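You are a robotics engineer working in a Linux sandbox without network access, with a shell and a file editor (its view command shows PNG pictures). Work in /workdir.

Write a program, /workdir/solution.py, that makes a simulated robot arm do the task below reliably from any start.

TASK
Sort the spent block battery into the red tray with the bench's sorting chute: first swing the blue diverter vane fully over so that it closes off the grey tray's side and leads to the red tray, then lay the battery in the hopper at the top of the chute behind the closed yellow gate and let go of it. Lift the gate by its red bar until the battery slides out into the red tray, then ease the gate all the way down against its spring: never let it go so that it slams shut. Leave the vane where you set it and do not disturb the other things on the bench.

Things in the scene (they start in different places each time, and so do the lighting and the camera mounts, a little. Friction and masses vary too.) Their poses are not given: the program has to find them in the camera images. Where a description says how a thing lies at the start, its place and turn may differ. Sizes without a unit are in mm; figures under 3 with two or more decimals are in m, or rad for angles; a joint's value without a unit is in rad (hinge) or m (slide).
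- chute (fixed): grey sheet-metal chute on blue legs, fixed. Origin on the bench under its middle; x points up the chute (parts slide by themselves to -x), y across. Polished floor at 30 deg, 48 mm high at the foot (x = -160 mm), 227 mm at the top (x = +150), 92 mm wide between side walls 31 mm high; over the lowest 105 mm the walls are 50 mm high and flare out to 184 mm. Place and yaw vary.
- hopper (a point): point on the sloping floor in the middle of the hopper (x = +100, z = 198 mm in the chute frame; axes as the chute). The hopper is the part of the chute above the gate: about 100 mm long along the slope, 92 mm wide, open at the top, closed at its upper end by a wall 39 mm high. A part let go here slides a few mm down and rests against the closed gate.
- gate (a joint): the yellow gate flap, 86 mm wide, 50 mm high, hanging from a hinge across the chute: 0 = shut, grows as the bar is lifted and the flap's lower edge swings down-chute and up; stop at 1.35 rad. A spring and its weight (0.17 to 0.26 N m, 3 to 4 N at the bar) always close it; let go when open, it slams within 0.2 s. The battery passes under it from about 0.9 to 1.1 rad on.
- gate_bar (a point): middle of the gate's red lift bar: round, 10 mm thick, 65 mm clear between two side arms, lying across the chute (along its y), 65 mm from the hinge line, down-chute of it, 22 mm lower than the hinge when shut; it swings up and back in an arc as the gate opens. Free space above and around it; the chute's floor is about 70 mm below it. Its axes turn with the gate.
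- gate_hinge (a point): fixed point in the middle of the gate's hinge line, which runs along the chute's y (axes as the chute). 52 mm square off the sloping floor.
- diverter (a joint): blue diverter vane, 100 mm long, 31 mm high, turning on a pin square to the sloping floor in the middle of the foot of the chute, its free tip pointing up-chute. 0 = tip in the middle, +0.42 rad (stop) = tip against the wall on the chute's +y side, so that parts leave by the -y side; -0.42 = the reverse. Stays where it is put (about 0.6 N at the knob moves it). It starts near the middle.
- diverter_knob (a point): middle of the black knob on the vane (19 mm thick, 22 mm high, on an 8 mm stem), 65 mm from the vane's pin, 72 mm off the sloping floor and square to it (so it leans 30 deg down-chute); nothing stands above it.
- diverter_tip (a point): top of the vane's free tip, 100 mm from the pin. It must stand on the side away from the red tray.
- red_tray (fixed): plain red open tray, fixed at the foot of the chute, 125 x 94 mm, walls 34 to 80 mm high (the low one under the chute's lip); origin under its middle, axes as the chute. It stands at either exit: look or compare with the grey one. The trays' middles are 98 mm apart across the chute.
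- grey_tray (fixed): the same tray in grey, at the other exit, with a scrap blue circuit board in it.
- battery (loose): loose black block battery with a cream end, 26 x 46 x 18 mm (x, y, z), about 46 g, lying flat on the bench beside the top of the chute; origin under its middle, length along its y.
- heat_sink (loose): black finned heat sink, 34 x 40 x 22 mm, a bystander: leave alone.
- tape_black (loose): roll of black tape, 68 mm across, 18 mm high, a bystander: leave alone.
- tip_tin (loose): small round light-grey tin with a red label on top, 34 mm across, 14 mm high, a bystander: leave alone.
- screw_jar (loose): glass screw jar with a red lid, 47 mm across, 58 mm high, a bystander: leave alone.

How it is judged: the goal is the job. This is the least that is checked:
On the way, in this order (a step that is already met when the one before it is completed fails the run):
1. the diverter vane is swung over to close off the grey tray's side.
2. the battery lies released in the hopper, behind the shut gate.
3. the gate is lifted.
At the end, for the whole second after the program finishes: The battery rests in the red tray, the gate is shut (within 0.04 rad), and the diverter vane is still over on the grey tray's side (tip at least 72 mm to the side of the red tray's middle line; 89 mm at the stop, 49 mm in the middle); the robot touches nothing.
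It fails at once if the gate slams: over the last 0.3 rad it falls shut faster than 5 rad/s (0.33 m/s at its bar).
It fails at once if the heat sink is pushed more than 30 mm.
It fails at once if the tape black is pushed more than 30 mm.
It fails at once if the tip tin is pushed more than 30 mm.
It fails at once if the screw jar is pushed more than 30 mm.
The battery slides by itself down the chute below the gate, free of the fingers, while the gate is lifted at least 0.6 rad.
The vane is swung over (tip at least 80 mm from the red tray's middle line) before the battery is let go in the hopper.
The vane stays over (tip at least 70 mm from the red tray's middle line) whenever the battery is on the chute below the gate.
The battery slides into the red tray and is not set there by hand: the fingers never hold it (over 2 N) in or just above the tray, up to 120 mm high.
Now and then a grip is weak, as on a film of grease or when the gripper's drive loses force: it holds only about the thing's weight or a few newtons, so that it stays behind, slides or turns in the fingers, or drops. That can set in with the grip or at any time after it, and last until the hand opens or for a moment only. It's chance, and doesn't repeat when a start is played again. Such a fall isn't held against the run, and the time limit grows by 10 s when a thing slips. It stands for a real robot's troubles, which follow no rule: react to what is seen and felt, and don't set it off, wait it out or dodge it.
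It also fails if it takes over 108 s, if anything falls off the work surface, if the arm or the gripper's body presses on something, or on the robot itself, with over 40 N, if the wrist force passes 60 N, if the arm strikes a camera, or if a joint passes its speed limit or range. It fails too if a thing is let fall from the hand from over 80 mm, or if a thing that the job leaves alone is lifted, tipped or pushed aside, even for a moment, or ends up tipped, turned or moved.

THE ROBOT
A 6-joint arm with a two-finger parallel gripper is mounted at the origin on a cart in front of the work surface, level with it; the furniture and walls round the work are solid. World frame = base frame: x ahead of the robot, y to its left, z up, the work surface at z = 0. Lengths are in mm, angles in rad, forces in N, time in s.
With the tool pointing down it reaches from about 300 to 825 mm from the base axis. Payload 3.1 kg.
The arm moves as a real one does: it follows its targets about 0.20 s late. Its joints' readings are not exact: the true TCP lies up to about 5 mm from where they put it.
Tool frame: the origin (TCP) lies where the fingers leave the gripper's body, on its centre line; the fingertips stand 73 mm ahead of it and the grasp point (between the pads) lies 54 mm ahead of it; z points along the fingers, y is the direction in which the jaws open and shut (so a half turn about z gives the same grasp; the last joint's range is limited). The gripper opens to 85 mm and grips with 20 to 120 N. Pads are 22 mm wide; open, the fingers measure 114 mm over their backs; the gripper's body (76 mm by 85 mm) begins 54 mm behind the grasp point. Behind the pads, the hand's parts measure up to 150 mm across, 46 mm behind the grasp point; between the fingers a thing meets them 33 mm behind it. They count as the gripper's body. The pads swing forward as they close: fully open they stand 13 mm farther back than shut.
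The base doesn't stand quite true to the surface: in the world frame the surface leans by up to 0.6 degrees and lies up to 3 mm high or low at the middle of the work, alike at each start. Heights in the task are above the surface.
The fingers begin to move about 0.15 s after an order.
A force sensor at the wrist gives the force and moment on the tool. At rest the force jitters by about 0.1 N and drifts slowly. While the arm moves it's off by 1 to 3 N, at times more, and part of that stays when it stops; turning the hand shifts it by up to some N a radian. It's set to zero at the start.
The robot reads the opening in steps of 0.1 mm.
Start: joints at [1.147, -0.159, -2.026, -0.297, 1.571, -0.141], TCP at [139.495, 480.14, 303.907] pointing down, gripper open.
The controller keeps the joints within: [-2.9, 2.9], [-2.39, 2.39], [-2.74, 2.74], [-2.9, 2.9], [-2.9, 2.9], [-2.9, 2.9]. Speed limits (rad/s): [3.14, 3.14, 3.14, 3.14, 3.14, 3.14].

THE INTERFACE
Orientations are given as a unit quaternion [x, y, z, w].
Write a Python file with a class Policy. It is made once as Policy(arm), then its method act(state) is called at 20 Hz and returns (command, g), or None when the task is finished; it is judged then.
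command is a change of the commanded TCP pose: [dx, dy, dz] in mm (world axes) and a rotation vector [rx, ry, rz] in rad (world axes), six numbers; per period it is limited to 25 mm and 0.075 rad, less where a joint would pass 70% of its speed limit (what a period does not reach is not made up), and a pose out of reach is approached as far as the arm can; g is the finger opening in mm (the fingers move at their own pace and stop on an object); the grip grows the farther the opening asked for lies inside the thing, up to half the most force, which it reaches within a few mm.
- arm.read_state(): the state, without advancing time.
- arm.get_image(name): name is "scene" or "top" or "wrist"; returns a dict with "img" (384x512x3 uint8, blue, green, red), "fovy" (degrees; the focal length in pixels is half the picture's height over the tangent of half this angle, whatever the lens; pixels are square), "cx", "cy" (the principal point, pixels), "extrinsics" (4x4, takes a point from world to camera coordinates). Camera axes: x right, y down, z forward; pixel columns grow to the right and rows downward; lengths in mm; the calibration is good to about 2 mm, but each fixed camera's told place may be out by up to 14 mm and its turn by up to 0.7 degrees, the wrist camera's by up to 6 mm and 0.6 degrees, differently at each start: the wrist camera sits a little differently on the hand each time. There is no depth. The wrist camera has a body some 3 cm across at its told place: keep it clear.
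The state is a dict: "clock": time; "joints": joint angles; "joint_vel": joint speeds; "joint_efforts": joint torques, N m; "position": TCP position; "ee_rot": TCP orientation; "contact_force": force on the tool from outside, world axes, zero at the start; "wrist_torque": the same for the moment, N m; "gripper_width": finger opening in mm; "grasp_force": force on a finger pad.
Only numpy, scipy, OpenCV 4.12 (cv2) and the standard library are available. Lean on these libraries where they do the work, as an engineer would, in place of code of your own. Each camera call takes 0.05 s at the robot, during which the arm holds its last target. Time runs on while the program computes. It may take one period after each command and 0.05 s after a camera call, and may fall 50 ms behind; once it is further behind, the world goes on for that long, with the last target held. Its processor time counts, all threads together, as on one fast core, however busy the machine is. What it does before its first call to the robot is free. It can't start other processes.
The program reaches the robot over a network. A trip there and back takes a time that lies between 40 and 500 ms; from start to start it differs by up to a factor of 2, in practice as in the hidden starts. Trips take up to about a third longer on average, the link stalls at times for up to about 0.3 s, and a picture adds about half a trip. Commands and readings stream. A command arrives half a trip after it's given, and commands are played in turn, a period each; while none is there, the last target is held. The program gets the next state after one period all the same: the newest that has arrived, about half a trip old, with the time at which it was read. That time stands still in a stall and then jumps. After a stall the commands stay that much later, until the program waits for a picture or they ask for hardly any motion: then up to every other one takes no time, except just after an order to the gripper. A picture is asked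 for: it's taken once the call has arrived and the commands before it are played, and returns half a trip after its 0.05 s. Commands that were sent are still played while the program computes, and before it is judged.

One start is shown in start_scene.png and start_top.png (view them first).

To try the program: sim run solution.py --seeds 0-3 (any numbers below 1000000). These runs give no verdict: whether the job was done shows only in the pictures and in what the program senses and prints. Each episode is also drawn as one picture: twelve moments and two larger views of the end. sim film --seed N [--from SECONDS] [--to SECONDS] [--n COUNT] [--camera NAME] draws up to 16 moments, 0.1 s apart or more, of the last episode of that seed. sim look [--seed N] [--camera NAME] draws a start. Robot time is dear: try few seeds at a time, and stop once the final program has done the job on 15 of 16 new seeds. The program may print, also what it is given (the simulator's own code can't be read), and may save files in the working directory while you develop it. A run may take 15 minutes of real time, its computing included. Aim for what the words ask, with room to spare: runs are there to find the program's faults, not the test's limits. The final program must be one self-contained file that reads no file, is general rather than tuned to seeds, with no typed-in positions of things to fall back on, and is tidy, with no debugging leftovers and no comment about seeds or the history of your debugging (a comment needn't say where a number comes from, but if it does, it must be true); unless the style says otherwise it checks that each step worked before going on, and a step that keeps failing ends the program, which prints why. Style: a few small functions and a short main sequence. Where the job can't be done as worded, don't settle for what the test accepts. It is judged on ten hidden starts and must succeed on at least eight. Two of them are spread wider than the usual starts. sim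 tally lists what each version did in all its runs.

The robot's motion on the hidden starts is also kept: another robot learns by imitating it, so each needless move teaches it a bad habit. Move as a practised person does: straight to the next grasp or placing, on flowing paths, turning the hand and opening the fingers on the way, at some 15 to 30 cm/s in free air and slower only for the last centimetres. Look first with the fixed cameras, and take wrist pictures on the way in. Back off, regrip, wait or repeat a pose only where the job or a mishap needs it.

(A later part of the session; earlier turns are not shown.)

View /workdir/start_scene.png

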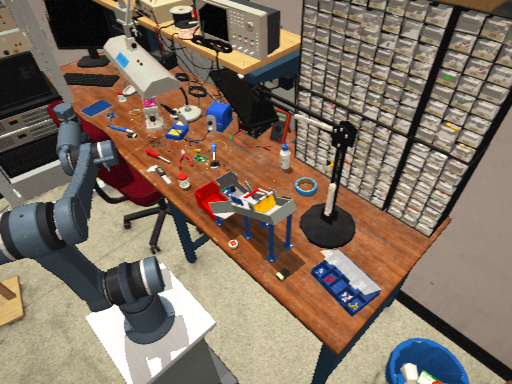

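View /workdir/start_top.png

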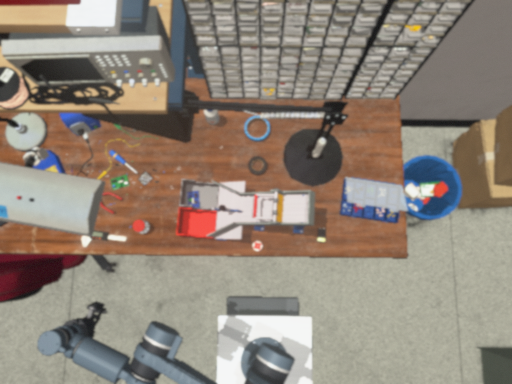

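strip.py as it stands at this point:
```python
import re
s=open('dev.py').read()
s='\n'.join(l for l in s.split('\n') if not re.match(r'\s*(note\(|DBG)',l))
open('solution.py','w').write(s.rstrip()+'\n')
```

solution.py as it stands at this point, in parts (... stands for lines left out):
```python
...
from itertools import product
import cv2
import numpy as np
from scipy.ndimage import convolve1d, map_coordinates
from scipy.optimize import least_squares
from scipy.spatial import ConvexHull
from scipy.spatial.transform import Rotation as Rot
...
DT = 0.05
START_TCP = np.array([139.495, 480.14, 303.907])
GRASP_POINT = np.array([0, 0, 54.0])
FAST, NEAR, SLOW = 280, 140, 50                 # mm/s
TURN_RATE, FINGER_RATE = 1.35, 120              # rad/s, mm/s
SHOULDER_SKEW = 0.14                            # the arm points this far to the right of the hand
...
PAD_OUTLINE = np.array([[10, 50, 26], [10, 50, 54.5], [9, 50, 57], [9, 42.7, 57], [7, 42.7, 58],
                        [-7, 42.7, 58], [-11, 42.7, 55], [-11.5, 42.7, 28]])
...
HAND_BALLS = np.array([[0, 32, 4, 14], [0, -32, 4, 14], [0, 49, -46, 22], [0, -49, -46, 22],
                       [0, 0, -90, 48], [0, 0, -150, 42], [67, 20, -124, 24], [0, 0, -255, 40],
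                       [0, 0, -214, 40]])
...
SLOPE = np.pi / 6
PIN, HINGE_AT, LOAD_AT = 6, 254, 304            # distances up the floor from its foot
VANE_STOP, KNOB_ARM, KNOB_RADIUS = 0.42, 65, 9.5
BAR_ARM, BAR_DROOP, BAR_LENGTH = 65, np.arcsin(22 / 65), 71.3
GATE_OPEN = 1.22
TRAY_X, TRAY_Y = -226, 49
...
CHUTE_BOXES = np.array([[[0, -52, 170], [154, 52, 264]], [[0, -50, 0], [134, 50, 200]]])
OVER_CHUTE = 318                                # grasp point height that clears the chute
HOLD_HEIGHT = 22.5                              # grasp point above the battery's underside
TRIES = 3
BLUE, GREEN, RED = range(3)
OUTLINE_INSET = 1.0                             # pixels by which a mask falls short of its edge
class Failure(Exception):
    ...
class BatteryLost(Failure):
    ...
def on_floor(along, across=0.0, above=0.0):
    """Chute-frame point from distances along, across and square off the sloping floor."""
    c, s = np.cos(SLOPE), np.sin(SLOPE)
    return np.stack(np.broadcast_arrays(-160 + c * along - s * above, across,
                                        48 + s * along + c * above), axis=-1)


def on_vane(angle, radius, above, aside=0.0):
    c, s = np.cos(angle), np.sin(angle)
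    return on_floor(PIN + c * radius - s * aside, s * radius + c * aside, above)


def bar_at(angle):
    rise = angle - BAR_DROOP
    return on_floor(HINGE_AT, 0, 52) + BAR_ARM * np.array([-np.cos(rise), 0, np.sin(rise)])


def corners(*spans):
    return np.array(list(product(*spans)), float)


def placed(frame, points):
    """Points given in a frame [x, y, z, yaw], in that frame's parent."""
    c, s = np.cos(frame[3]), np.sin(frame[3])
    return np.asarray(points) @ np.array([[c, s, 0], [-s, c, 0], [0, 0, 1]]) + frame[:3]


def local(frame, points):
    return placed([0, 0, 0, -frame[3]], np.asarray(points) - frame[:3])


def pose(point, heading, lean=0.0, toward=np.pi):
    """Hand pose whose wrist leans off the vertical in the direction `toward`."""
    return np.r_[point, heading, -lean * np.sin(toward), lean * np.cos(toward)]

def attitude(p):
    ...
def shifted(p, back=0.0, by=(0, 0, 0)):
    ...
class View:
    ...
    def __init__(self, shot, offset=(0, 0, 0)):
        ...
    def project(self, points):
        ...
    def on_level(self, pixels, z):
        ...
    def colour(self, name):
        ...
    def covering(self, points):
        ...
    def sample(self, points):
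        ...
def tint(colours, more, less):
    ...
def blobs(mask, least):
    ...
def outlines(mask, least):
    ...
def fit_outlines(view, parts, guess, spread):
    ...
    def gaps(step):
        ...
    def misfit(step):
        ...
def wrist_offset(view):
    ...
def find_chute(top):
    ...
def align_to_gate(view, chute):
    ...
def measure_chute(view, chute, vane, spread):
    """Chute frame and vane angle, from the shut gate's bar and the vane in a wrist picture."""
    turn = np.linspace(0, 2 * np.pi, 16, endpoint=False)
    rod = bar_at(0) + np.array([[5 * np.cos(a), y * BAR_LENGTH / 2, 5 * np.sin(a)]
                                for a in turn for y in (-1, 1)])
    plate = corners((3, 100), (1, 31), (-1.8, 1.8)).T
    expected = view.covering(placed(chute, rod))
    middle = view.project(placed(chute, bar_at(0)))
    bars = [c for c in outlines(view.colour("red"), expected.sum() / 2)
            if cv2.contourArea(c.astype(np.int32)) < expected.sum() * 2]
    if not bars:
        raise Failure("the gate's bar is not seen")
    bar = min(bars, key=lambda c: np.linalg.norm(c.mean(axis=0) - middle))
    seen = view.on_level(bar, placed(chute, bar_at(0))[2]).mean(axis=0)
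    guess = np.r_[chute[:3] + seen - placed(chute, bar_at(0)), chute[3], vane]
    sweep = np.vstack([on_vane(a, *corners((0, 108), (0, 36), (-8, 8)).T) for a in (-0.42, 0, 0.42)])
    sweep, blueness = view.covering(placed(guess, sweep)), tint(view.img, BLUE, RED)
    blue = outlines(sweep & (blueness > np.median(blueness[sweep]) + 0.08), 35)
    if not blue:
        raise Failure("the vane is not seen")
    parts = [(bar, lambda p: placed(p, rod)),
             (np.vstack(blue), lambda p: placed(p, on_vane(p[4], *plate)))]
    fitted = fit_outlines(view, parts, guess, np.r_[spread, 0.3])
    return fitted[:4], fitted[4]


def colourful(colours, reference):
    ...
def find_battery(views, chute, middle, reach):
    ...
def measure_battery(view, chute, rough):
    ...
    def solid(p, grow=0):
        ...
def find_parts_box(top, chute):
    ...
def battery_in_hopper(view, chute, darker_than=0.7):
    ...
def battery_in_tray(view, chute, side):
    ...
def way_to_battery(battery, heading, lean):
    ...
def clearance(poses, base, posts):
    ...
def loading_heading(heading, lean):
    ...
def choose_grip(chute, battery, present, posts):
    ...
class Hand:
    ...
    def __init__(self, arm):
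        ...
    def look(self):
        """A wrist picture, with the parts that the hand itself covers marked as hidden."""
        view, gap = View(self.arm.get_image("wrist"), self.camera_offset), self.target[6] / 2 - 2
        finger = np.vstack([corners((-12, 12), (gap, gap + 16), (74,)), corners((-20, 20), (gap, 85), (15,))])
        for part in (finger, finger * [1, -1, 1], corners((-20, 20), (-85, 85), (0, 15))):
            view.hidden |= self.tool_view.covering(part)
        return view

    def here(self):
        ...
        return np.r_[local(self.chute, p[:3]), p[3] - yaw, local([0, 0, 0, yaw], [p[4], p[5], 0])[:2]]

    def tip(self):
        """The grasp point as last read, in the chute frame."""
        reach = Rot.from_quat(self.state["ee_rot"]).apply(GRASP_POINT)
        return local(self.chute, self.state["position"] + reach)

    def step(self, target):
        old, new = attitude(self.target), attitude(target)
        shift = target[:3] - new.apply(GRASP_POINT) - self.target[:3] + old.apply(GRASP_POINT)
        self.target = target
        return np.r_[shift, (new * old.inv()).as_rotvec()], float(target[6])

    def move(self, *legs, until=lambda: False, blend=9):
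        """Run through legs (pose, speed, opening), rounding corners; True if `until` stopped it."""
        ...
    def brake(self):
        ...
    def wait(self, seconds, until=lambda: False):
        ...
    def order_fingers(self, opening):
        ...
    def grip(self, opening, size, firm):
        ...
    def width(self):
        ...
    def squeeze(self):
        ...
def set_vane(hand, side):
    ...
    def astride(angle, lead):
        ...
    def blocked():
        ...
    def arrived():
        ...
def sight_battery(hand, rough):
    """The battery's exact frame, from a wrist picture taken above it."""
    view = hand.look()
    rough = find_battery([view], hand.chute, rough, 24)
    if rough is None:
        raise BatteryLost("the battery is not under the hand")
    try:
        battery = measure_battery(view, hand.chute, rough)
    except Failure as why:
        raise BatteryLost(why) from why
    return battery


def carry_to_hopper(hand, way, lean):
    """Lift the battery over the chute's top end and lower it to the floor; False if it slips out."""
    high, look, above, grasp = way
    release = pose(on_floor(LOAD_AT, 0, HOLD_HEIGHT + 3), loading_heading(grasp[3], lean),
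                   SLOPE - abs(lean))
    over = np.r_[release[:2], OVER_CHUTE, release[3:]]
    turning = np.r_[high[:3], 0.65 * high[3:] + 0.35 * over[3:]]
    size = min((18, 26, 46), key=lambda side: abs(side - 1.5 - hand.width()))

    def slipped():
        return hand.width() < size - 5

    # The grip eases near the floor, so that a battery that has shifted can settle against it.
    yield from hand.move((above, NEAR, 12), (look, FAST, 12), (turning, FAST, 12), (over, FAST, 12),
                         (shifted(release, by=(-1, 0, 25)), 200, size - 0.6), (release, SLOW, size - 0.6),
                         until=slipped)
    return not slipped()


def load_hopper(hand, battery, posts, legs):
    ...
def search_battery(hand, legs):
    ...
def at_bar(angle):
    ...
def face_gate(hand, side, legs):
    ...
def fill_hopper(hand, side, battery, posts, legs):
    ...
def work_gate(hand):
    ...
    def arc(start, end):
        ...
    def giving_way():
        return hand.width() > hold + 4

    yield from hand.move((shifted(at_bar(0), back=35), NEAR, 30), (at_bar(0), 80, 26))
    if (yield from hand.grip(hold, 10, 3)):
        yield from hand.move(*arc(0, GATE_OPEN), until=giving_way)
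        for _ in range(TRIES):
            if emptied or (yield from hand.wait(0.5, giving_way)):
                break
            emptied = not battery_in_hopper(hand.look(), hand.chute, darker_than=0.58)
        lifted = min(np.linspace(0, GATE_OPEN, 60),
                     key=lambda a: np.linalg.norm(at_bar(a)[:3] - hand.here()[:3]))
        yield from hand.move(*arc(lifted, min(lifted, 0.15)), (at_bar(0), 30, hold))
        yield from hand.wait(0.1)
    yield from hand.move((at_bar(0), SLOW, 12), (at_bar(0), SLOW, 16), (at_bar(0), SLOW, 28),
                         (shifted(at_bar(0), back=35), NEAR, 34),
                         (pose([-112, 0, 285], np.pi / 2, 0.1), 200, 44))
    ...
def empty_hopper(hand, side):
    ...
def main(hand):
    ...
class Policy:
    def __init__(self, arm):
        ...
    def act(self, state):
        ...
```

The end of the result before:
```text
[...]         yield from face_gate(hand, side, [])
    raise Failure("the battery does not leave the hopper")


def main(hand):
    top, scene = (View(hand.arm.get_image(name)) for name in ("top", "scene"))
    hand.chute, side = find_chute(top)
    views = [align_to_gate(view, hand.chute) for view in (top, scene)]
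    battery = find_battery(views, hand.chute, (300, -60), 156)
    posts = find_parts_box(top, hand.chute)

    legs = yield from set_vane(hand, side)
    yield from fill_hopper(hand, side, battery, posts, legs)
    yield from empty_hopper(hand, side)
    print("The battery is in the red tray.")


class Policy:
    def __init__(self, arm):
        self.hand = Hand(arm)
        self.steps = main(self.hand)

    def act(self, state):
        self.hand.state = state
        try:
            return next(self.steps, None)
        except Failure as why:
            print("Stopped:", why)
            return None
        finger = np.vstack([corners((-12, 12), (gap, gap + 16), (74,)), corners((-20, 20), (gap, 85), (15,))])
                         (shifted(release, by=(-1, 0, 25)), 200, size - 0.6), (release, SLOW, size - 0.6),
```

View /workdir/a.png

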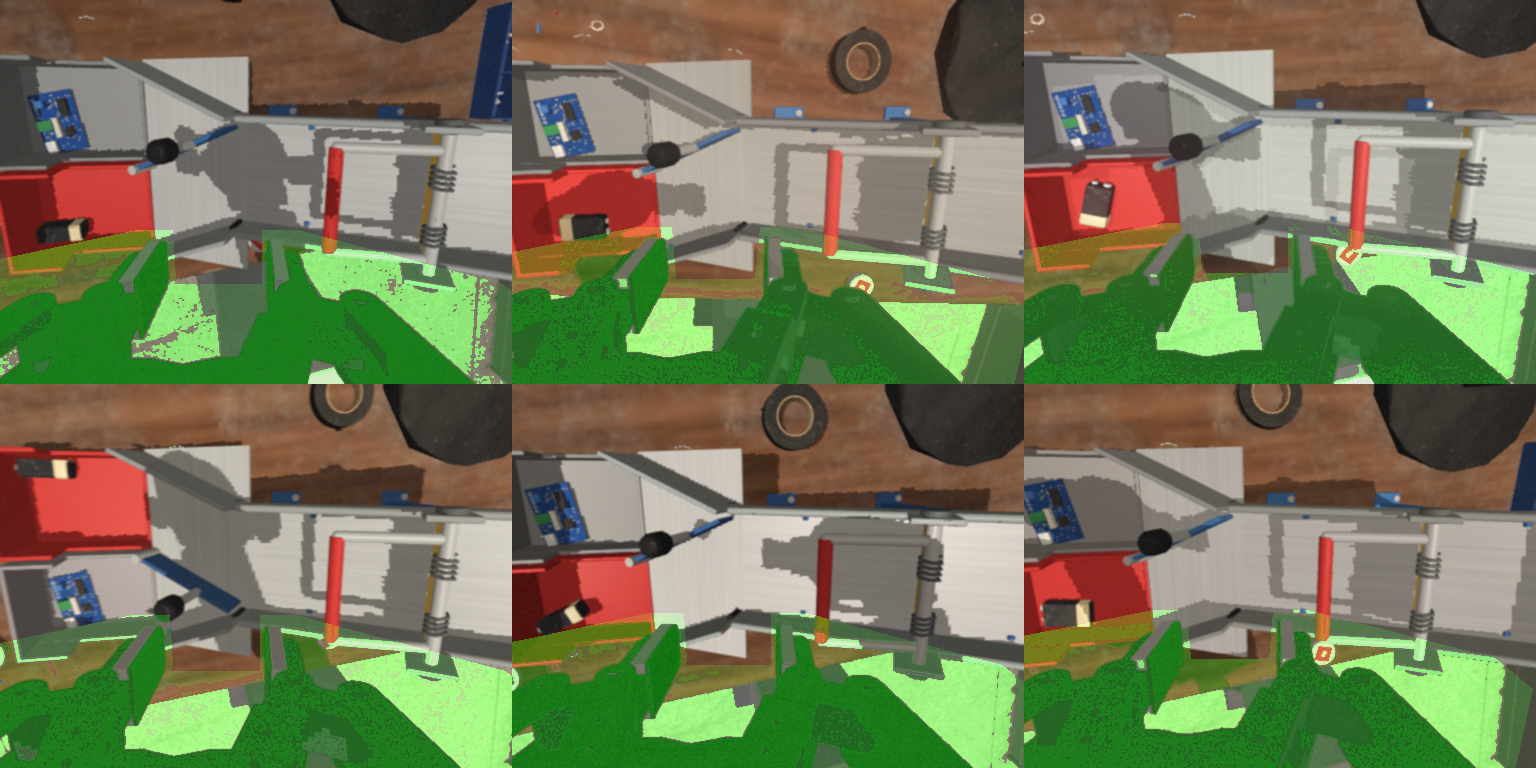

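```bash
cd /workdir; python3 - <<'E'
s=open('dev.py').read()
def rep(a,b):
    global s
    assert s.count(a)==1,a
    s=s.replace(a,b)
rep('''np.vstack([corners((-12, 12), (gap, gap + 16), (74,)), corners((-20, 20), (gap, 85), (15,))])''','''np.vstack([corners((-12, 12), (gap, gap + 16), (74,)),
                            corners((-20, 20), (gap, 85), (15,))])''')
rep('''200, size - 0.6), (release, SLOW, size - 0.6),
                         until=slipped)''','''200, size - 0.6),
                         (release, SLOW, size - 0.6), until=slipped)''')
rep('''.T) for a in (-0.42, 0, 0.42)])''','''.T)
                       for a in (-VANE_STOP, 0, VANE_STOP)])''')
rep('[-112, 0, 285]','[-112, -12, 285]')
rep('''        battery = measure_battery(view, hand.chute, rough)
    except Failure as why:
        raise BatteryLost(why) from why
    note('battery', battery, DBG['score'], DBG['fit'], DBG['w'])
    return battery
''','''        return measure_battery(view, hand.chute, rough)
    except Failure as why:
        raise BatteryLost(why) from why
''')
rep('key=lambda side: abs(side - 1.5 - hand.width()))','key=lambda edge: abs(edge - 1.5 - hand.width()))')
rep('''def on_vane(angle, radius, above, aside=0.0):
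''','''def on_vane(angle, radius, above, aside=0.0):
    """Chute-frame point that turns with the vane, at a radius from its pin."""
''')
rep('''def bar_at(angle):
''','''def bar_at(angle):
    """Middle of the gate's bar at a gate angle."""
''')
rep('''def local(frame, points):
''','''def local(frame, points):
    """The inverse of `placed`."""
''')
rep('''    def step(self, target):
''','''    def step(self, target):
        """The command that changes the target to this world pose and opening."""
''')
open('dev.py','w').write(s)
E
python3 strip.py; grep -n "DBG\|note(" solution.py; sim run solution.py --seeds 100-107
```

```text
seed 100: ran (32.93 s)
  peaks (forces smoothed over 0.04 s; joint_speed as a share of its limit): {'wrist_N': 15.4, 'joint_speed': 0.33}
  printed:
    The grip on the battery did not hold; taking it again.
    The battery is in the red tray.
seed 101: ran (28.1 s)
  peaks (forces smoothed over 0.04 s; joint_speed as a share of its limit): {'wrist_N': 21.39, 'joint_speed': 0.49}
  printed:
    The battery is in the red tray.
seed 102: ran (26.49 s, 0.05 s of it while the program computed)
  peaks (forces smoothed over 0.04 s; joint_speed as a share of its limit): {'wrist_N': 24.01, 'joint_speed': 0.52}
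  printed:
    The battery is in the red tray.
seed 103: ran (28.2 s)
  peaks (forces smoothed over 0.04 s; joint_speed as a share of its limit): {'wrist_N': 24.14, 'joint_speed': 0.51}
  printed:
    The battery is in the red tray.
seed 104: ran (27.37 s)
  peaks (forces smoothed over 0.04 s; joint_speed as a share of its limit): {'wrist_N': 26.5, 'joint_speed': 0.47}
  printed:
    The battery is in the red tray.
seed 105: ran (27.35 s)
  peaks (forces smoothed over 0.04 s; joint_speed as a share of its limit): {'wrist_N': 23.7, 'joint_speed': 0.53}
  printed:
    The battery is in the red tray.
seed 106: ran (26.83 s)
  peaks (forces smoothed over 0.04 s; joint_speed as a share of its limit): {'wrist_N': 19.98, 'joint_speed': 0.51}
  printed:
    The battery is in the red tray.
seed 107: ran (27.35 s)
  peaks (forces smoothed over 0.04 s; joint_speed as a share of its limit): {'wrist_N': 23.62, 'joint_speed': 0.54}
  printed:
    The battery is in the red tray.
seed 100 drawn, picture: /workdir/pics/film_44_100.png
seed 101 drawn, picture: /workdir/pics/film_44_101.png
seed 102 drawn, picture: /workdir/pics/film_44_102.png
seed 103 drawn, picture: /workdir/pics/film_44_103.png
seed 104 drawn, picture: /workdir/pics/film_44_104.png
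seed 105 drawn, picture: /workdir/pics/film_44_105.png
seed 106 drawn, picture: /workdir/pics/film_44_106.png
seed 107 drawn, picture: /workdir/pics/film_44_107.png
8 run
```

```bash
cd /workdir; cat > ends.py <<'E'
import sys,glob,cv2,numpy as np
o=[cv2.resize(cv2.imread(sorted(glob.glob('pics/film_*_%s.png'%s))[-1])[675:],(960,360),interpolation=cv2.INTER_AREA) for s in sys.argv[1:]]
cv2.imwrite('a.png',np.vstack([np.hstack(o[i:i+2]) for i in range(0,len(o),2)]))
E
python3 ends.py 100 101 102 103 104 105 106 107; sim film --seed 100 --from 11.5 --to 20 --n 16 --camera wrist; sim film --seed 101 --from 19.5 --to 26 --n 16 --camera wrist
```

View /workdir/a.png

```text
picture: /workdir/pics/part_1_100.png
picture: /workdir/pics/part_2_101.png
```

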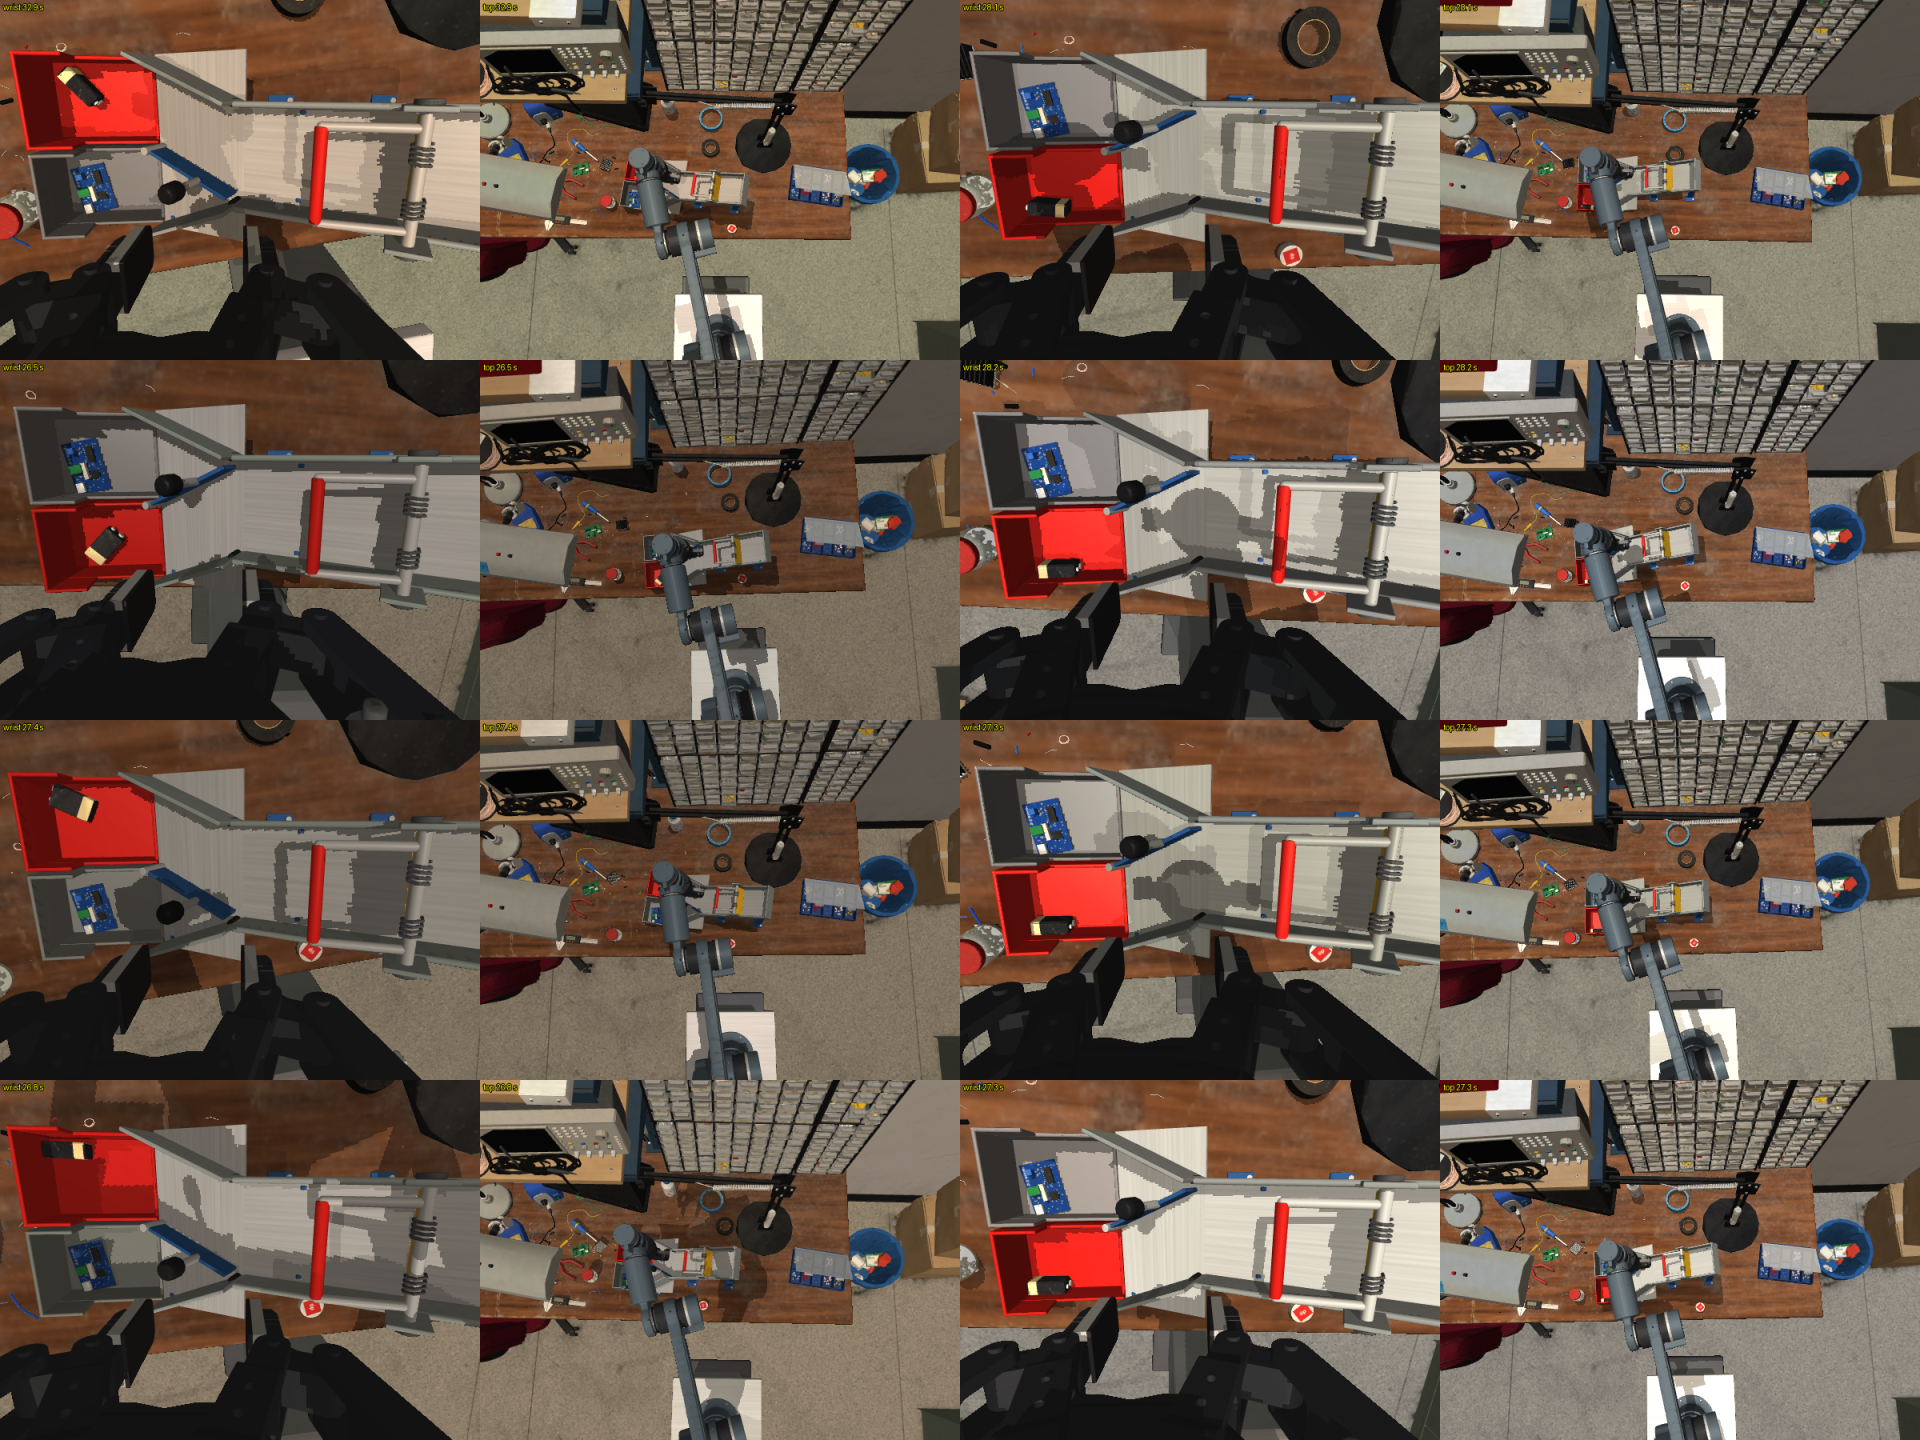

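View /workdir/pics/part_1_100.png

View /workdir/pics/part_2_101.png

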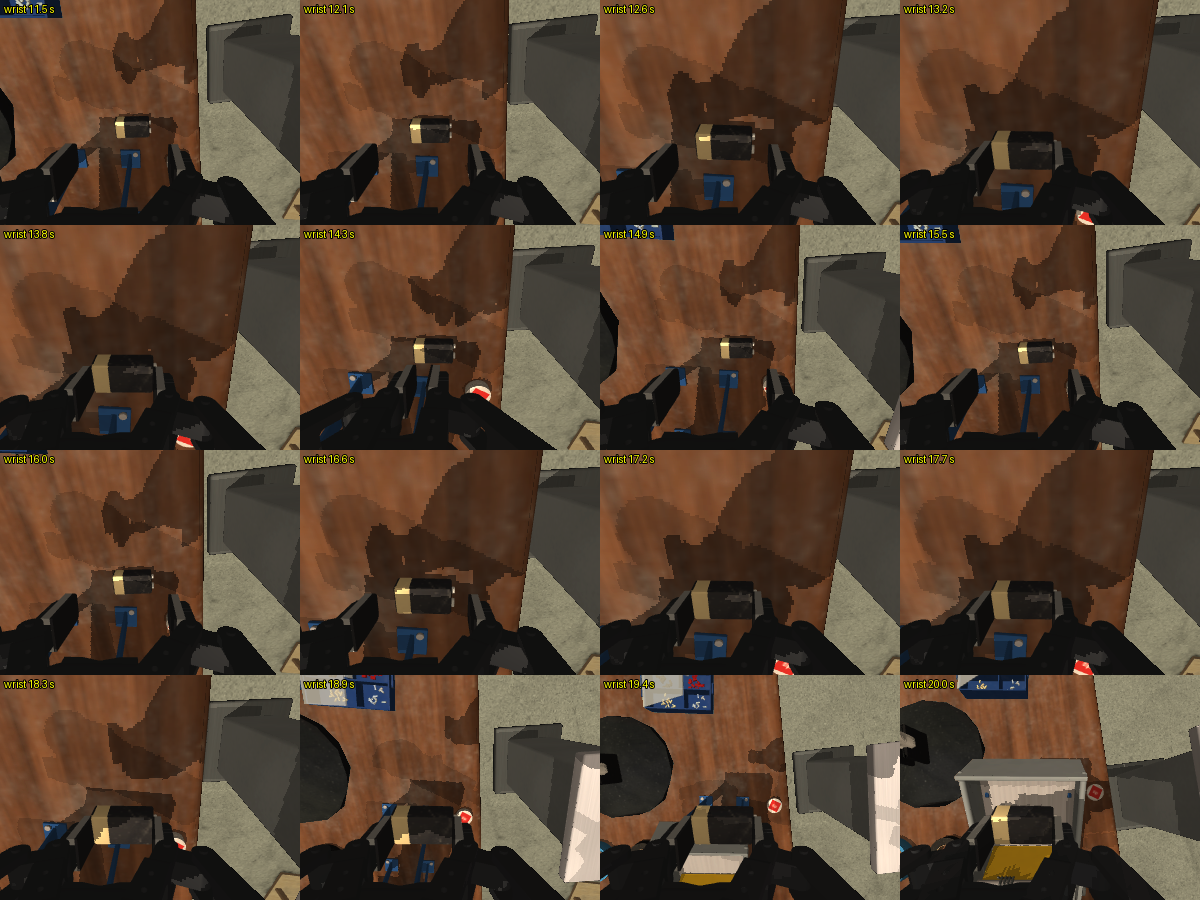

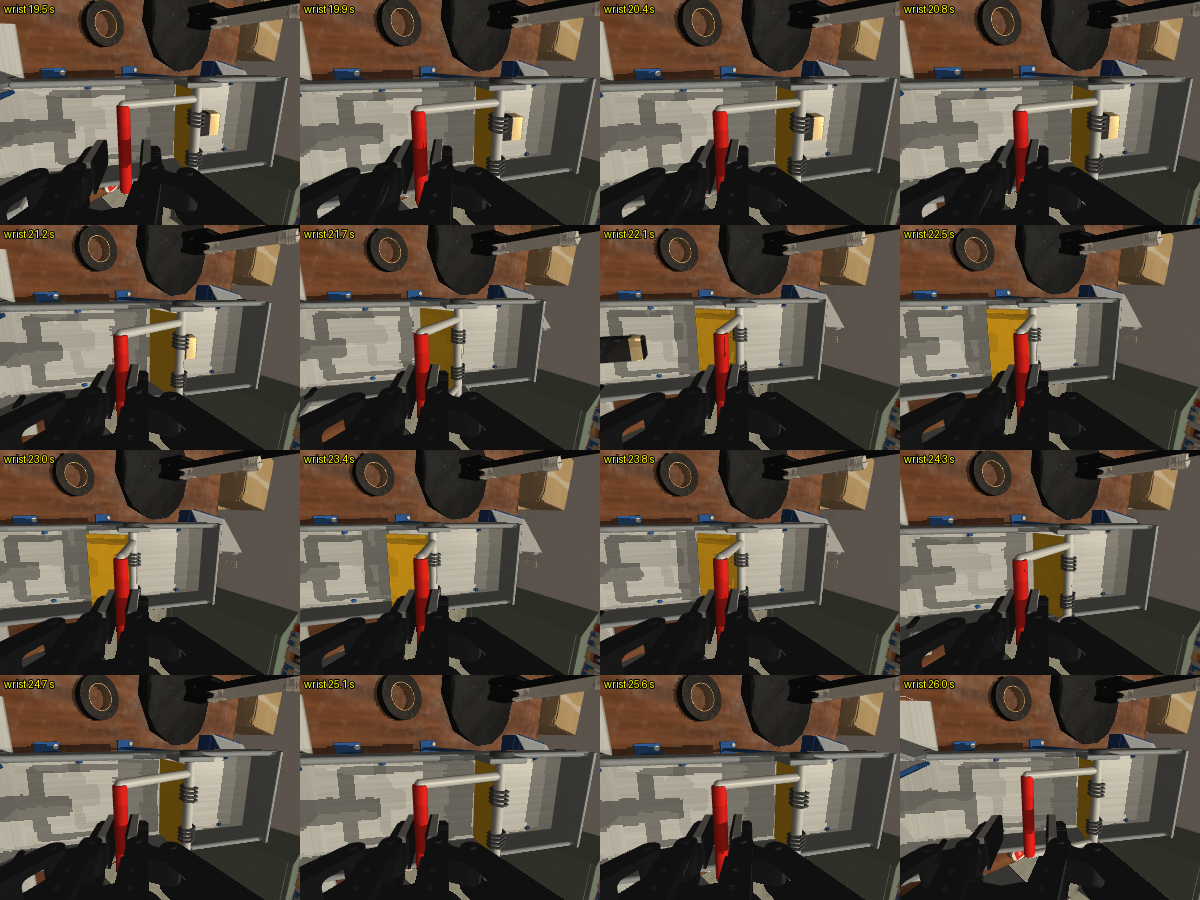

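```bash
cd /workdir; sim run solution.py --seeds 108-115 | grep -v drawn; python3 ends.py 108 109 110 111 112 113 114 115; sim tally
```

View /workdir/a.png

```text
seed 108: ran (27.61 s, 0.06 s of it while the program computed)
  peaks (forces smoothed over 0.04 s; joint_speed as a share of its limit): {'wrist_N': 22.74, 'joint_speed': 0.58}
  printed:
    The battery is in the red tray.
seed 109: ran (28.58 s, 0.07 s of it while the program computed)
  peaks (forces smoothed over 0.04 s; joint_speed as a share of its limit): {'wrist_N': 20.16, 'joint_speed': 0.48}
  printed:
    The battery is in the red tray.
seed 110: ran (27.87 s)
  peaks (forces smoothed over 0.04 s; joint_speed as a share of its limit): {'wrist_N': 22.6, 'joint_speed': 0.51}
  printed:
    The battery is in the red tray.
seed 111: ran (26.99 s)
  peaks (forces smoothed over 0.04 s; joint_speed as a share of its limit): {'wrist_N': 23.15, 'joint_speed': 0.49}
  printed:
    The battery is in the red tray.
seed 112: ran (26.87 s)
  peaks (forces smoothed over 0.04 s; joint_speed as a share of its limit): {'wrist_N': 22.15, 'joint_speed': 0.49}
  printed:
    The battery is in the red tray.
seed 113: ran (28.14 s)
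  peaks (forces smoothed over 0.04 s; joint_speed as a share of its limit): {'wrist_N': 34.91, 'joint_speed': 0.49}
  printed:
    The battery is in the red tray.
seed 114: ran (26.79 s)
  peaks (forces smoothed over 0.04 s; joint_speed as a share of its limit): {'wrist_N': 23.59, 'joint_speed': 0.5}
  printed:
    The battery is in the red tray.
seed 115: ran (26.67 s)
  peaks (forces smoothed over 0.04 s; joint_speed as a share of its limit): {'wrist_N': 23.13, 'joint_speed': 0.5}
  printed:
    The battery is in the red tray.
8 run
version 1, grab.py: 2 runs, on seeds 0-1; peak wrist force 0 N, highest fall 0 mm, largest shift of a thing to be left alone 0 mm
version 2, grab.py: 20 runs, on seeds 0-19; peak wrist force 0 N, highest fall 0 mm, largest shift of a thing to be left alone 0 mm
version 3, ex.py: 1 runs, on seeds 9; peak wrist force 2 N, highest fall 0 mm, largest shift of a thing to be left alone 0 mm
version 4, ex.py: 1 runs, on seeds 9; peak wrist force 30 N, highest fall 17 mm, largest shift of a thing to be left alone 0 mm
version 5, ex.py: 3 runs, on seeds 2,5,11; peak wrist force 41 N, highest fall 21 mm, largest shift of a thing to be left alone 0 mm
version 6, ex.py: 4 runs, on seeds 2,5,8,10; peak wrist force 28 N, highest fall 25 mm, largest shift of a thing to be left alone 0 mm
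version 7, ex.py: 4 runs, on seeds 0-1,13,18; peak wrist force 26 N, highest fall 25 mm, largest shift of a thing to be left alone 0 mm
version 8, ex.py: 1 runs, on seeds 14; peak wrist force 24 N, highest fall 20 mm, largest shift of a thing to be left alone 0 mm
version 9, solution.py as it stands: 16 runs, on seeds 100-115; peak wrist force 35 N, highest fall 25 mm, largest shift of a thing to be left alone 0 mm
```

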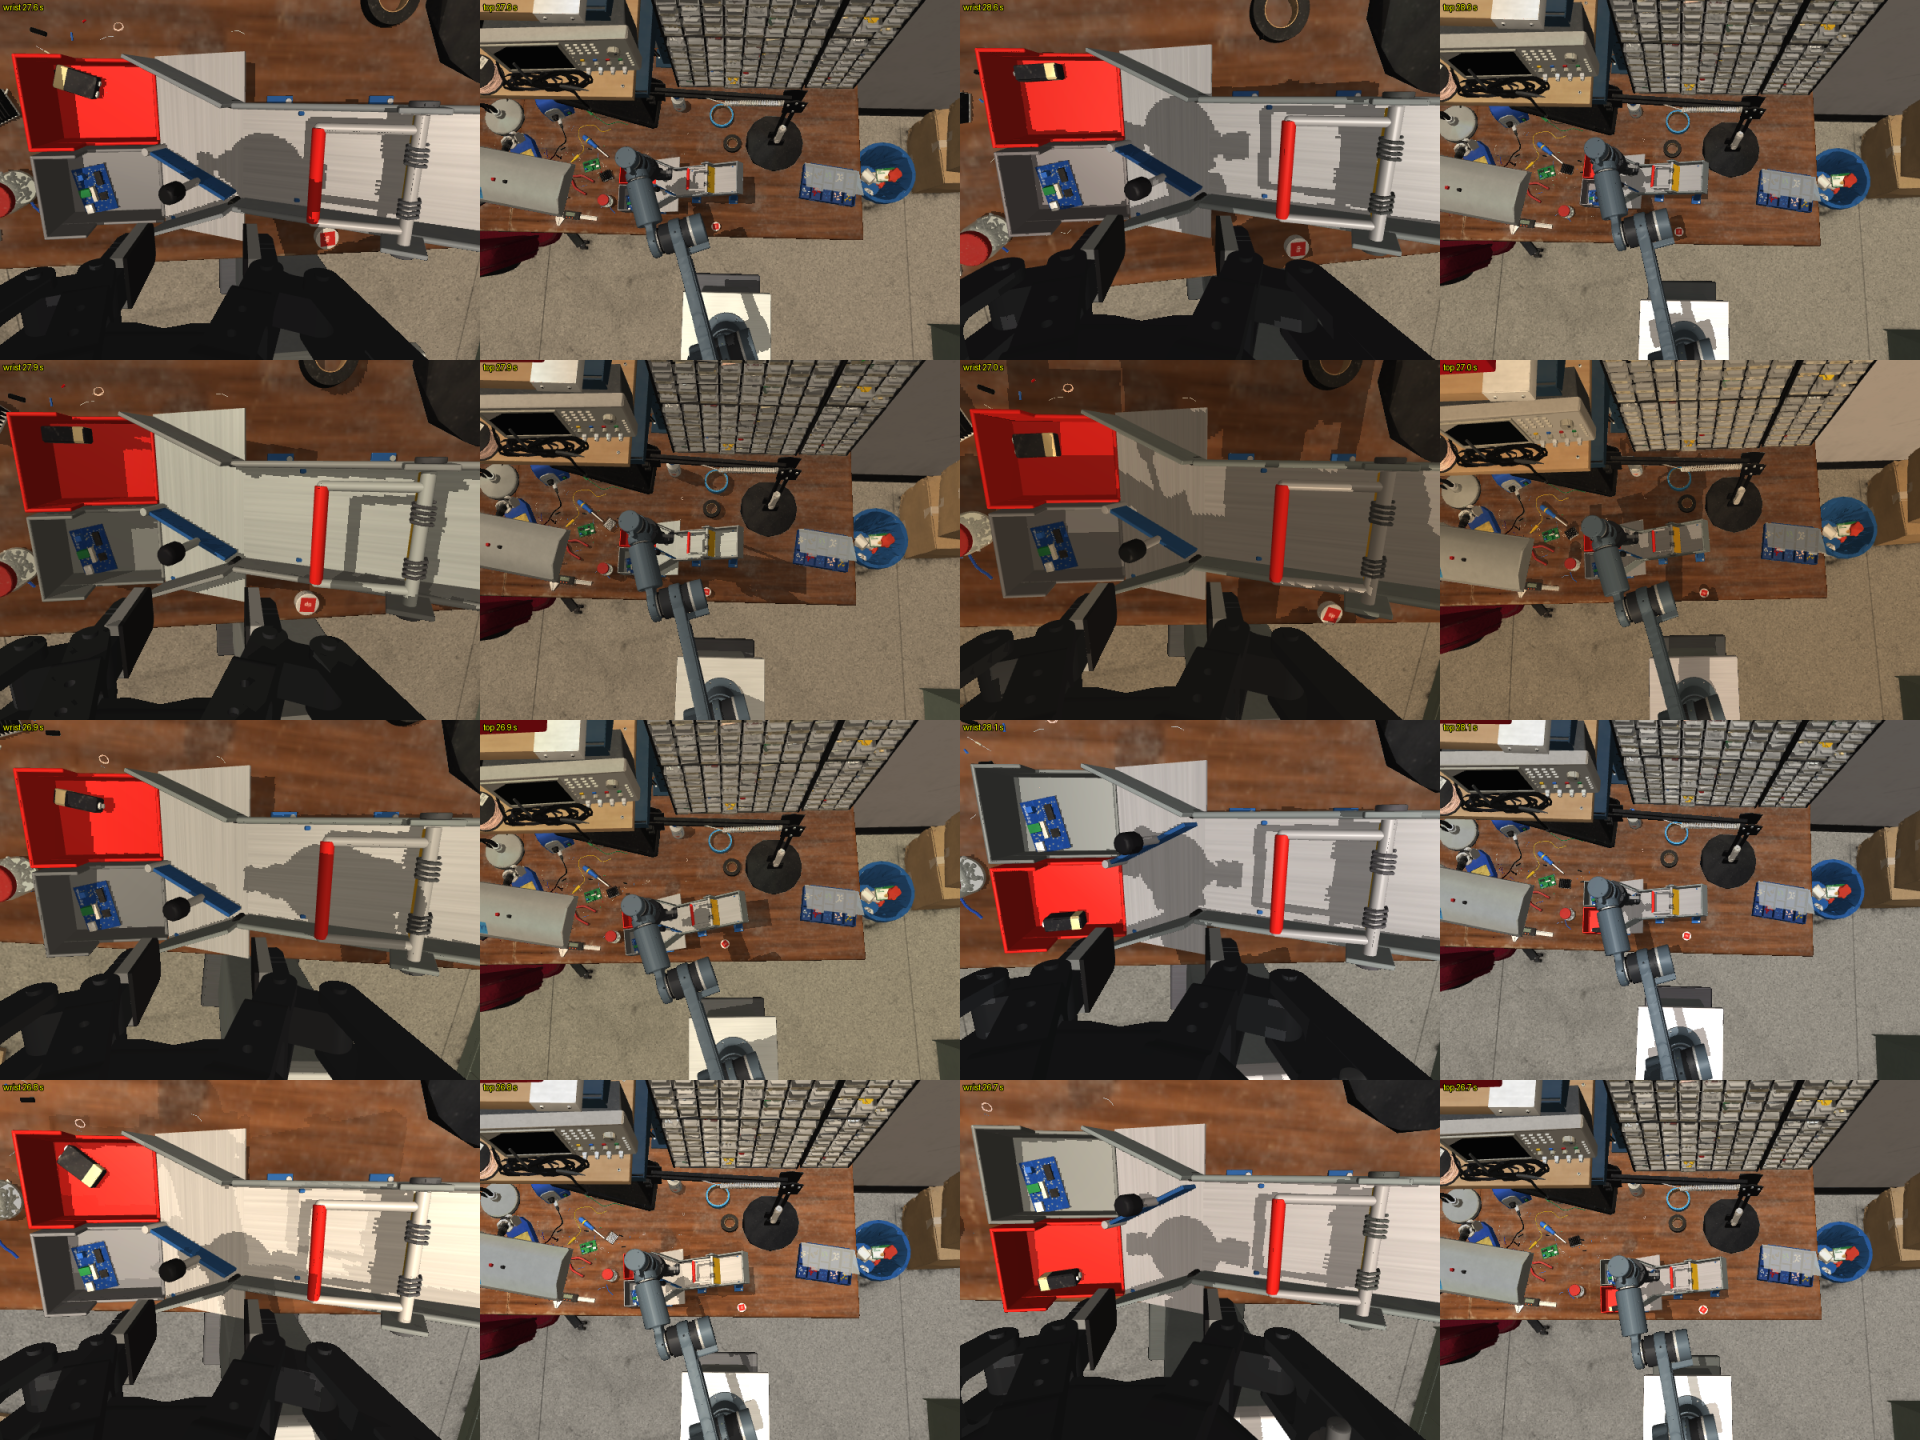

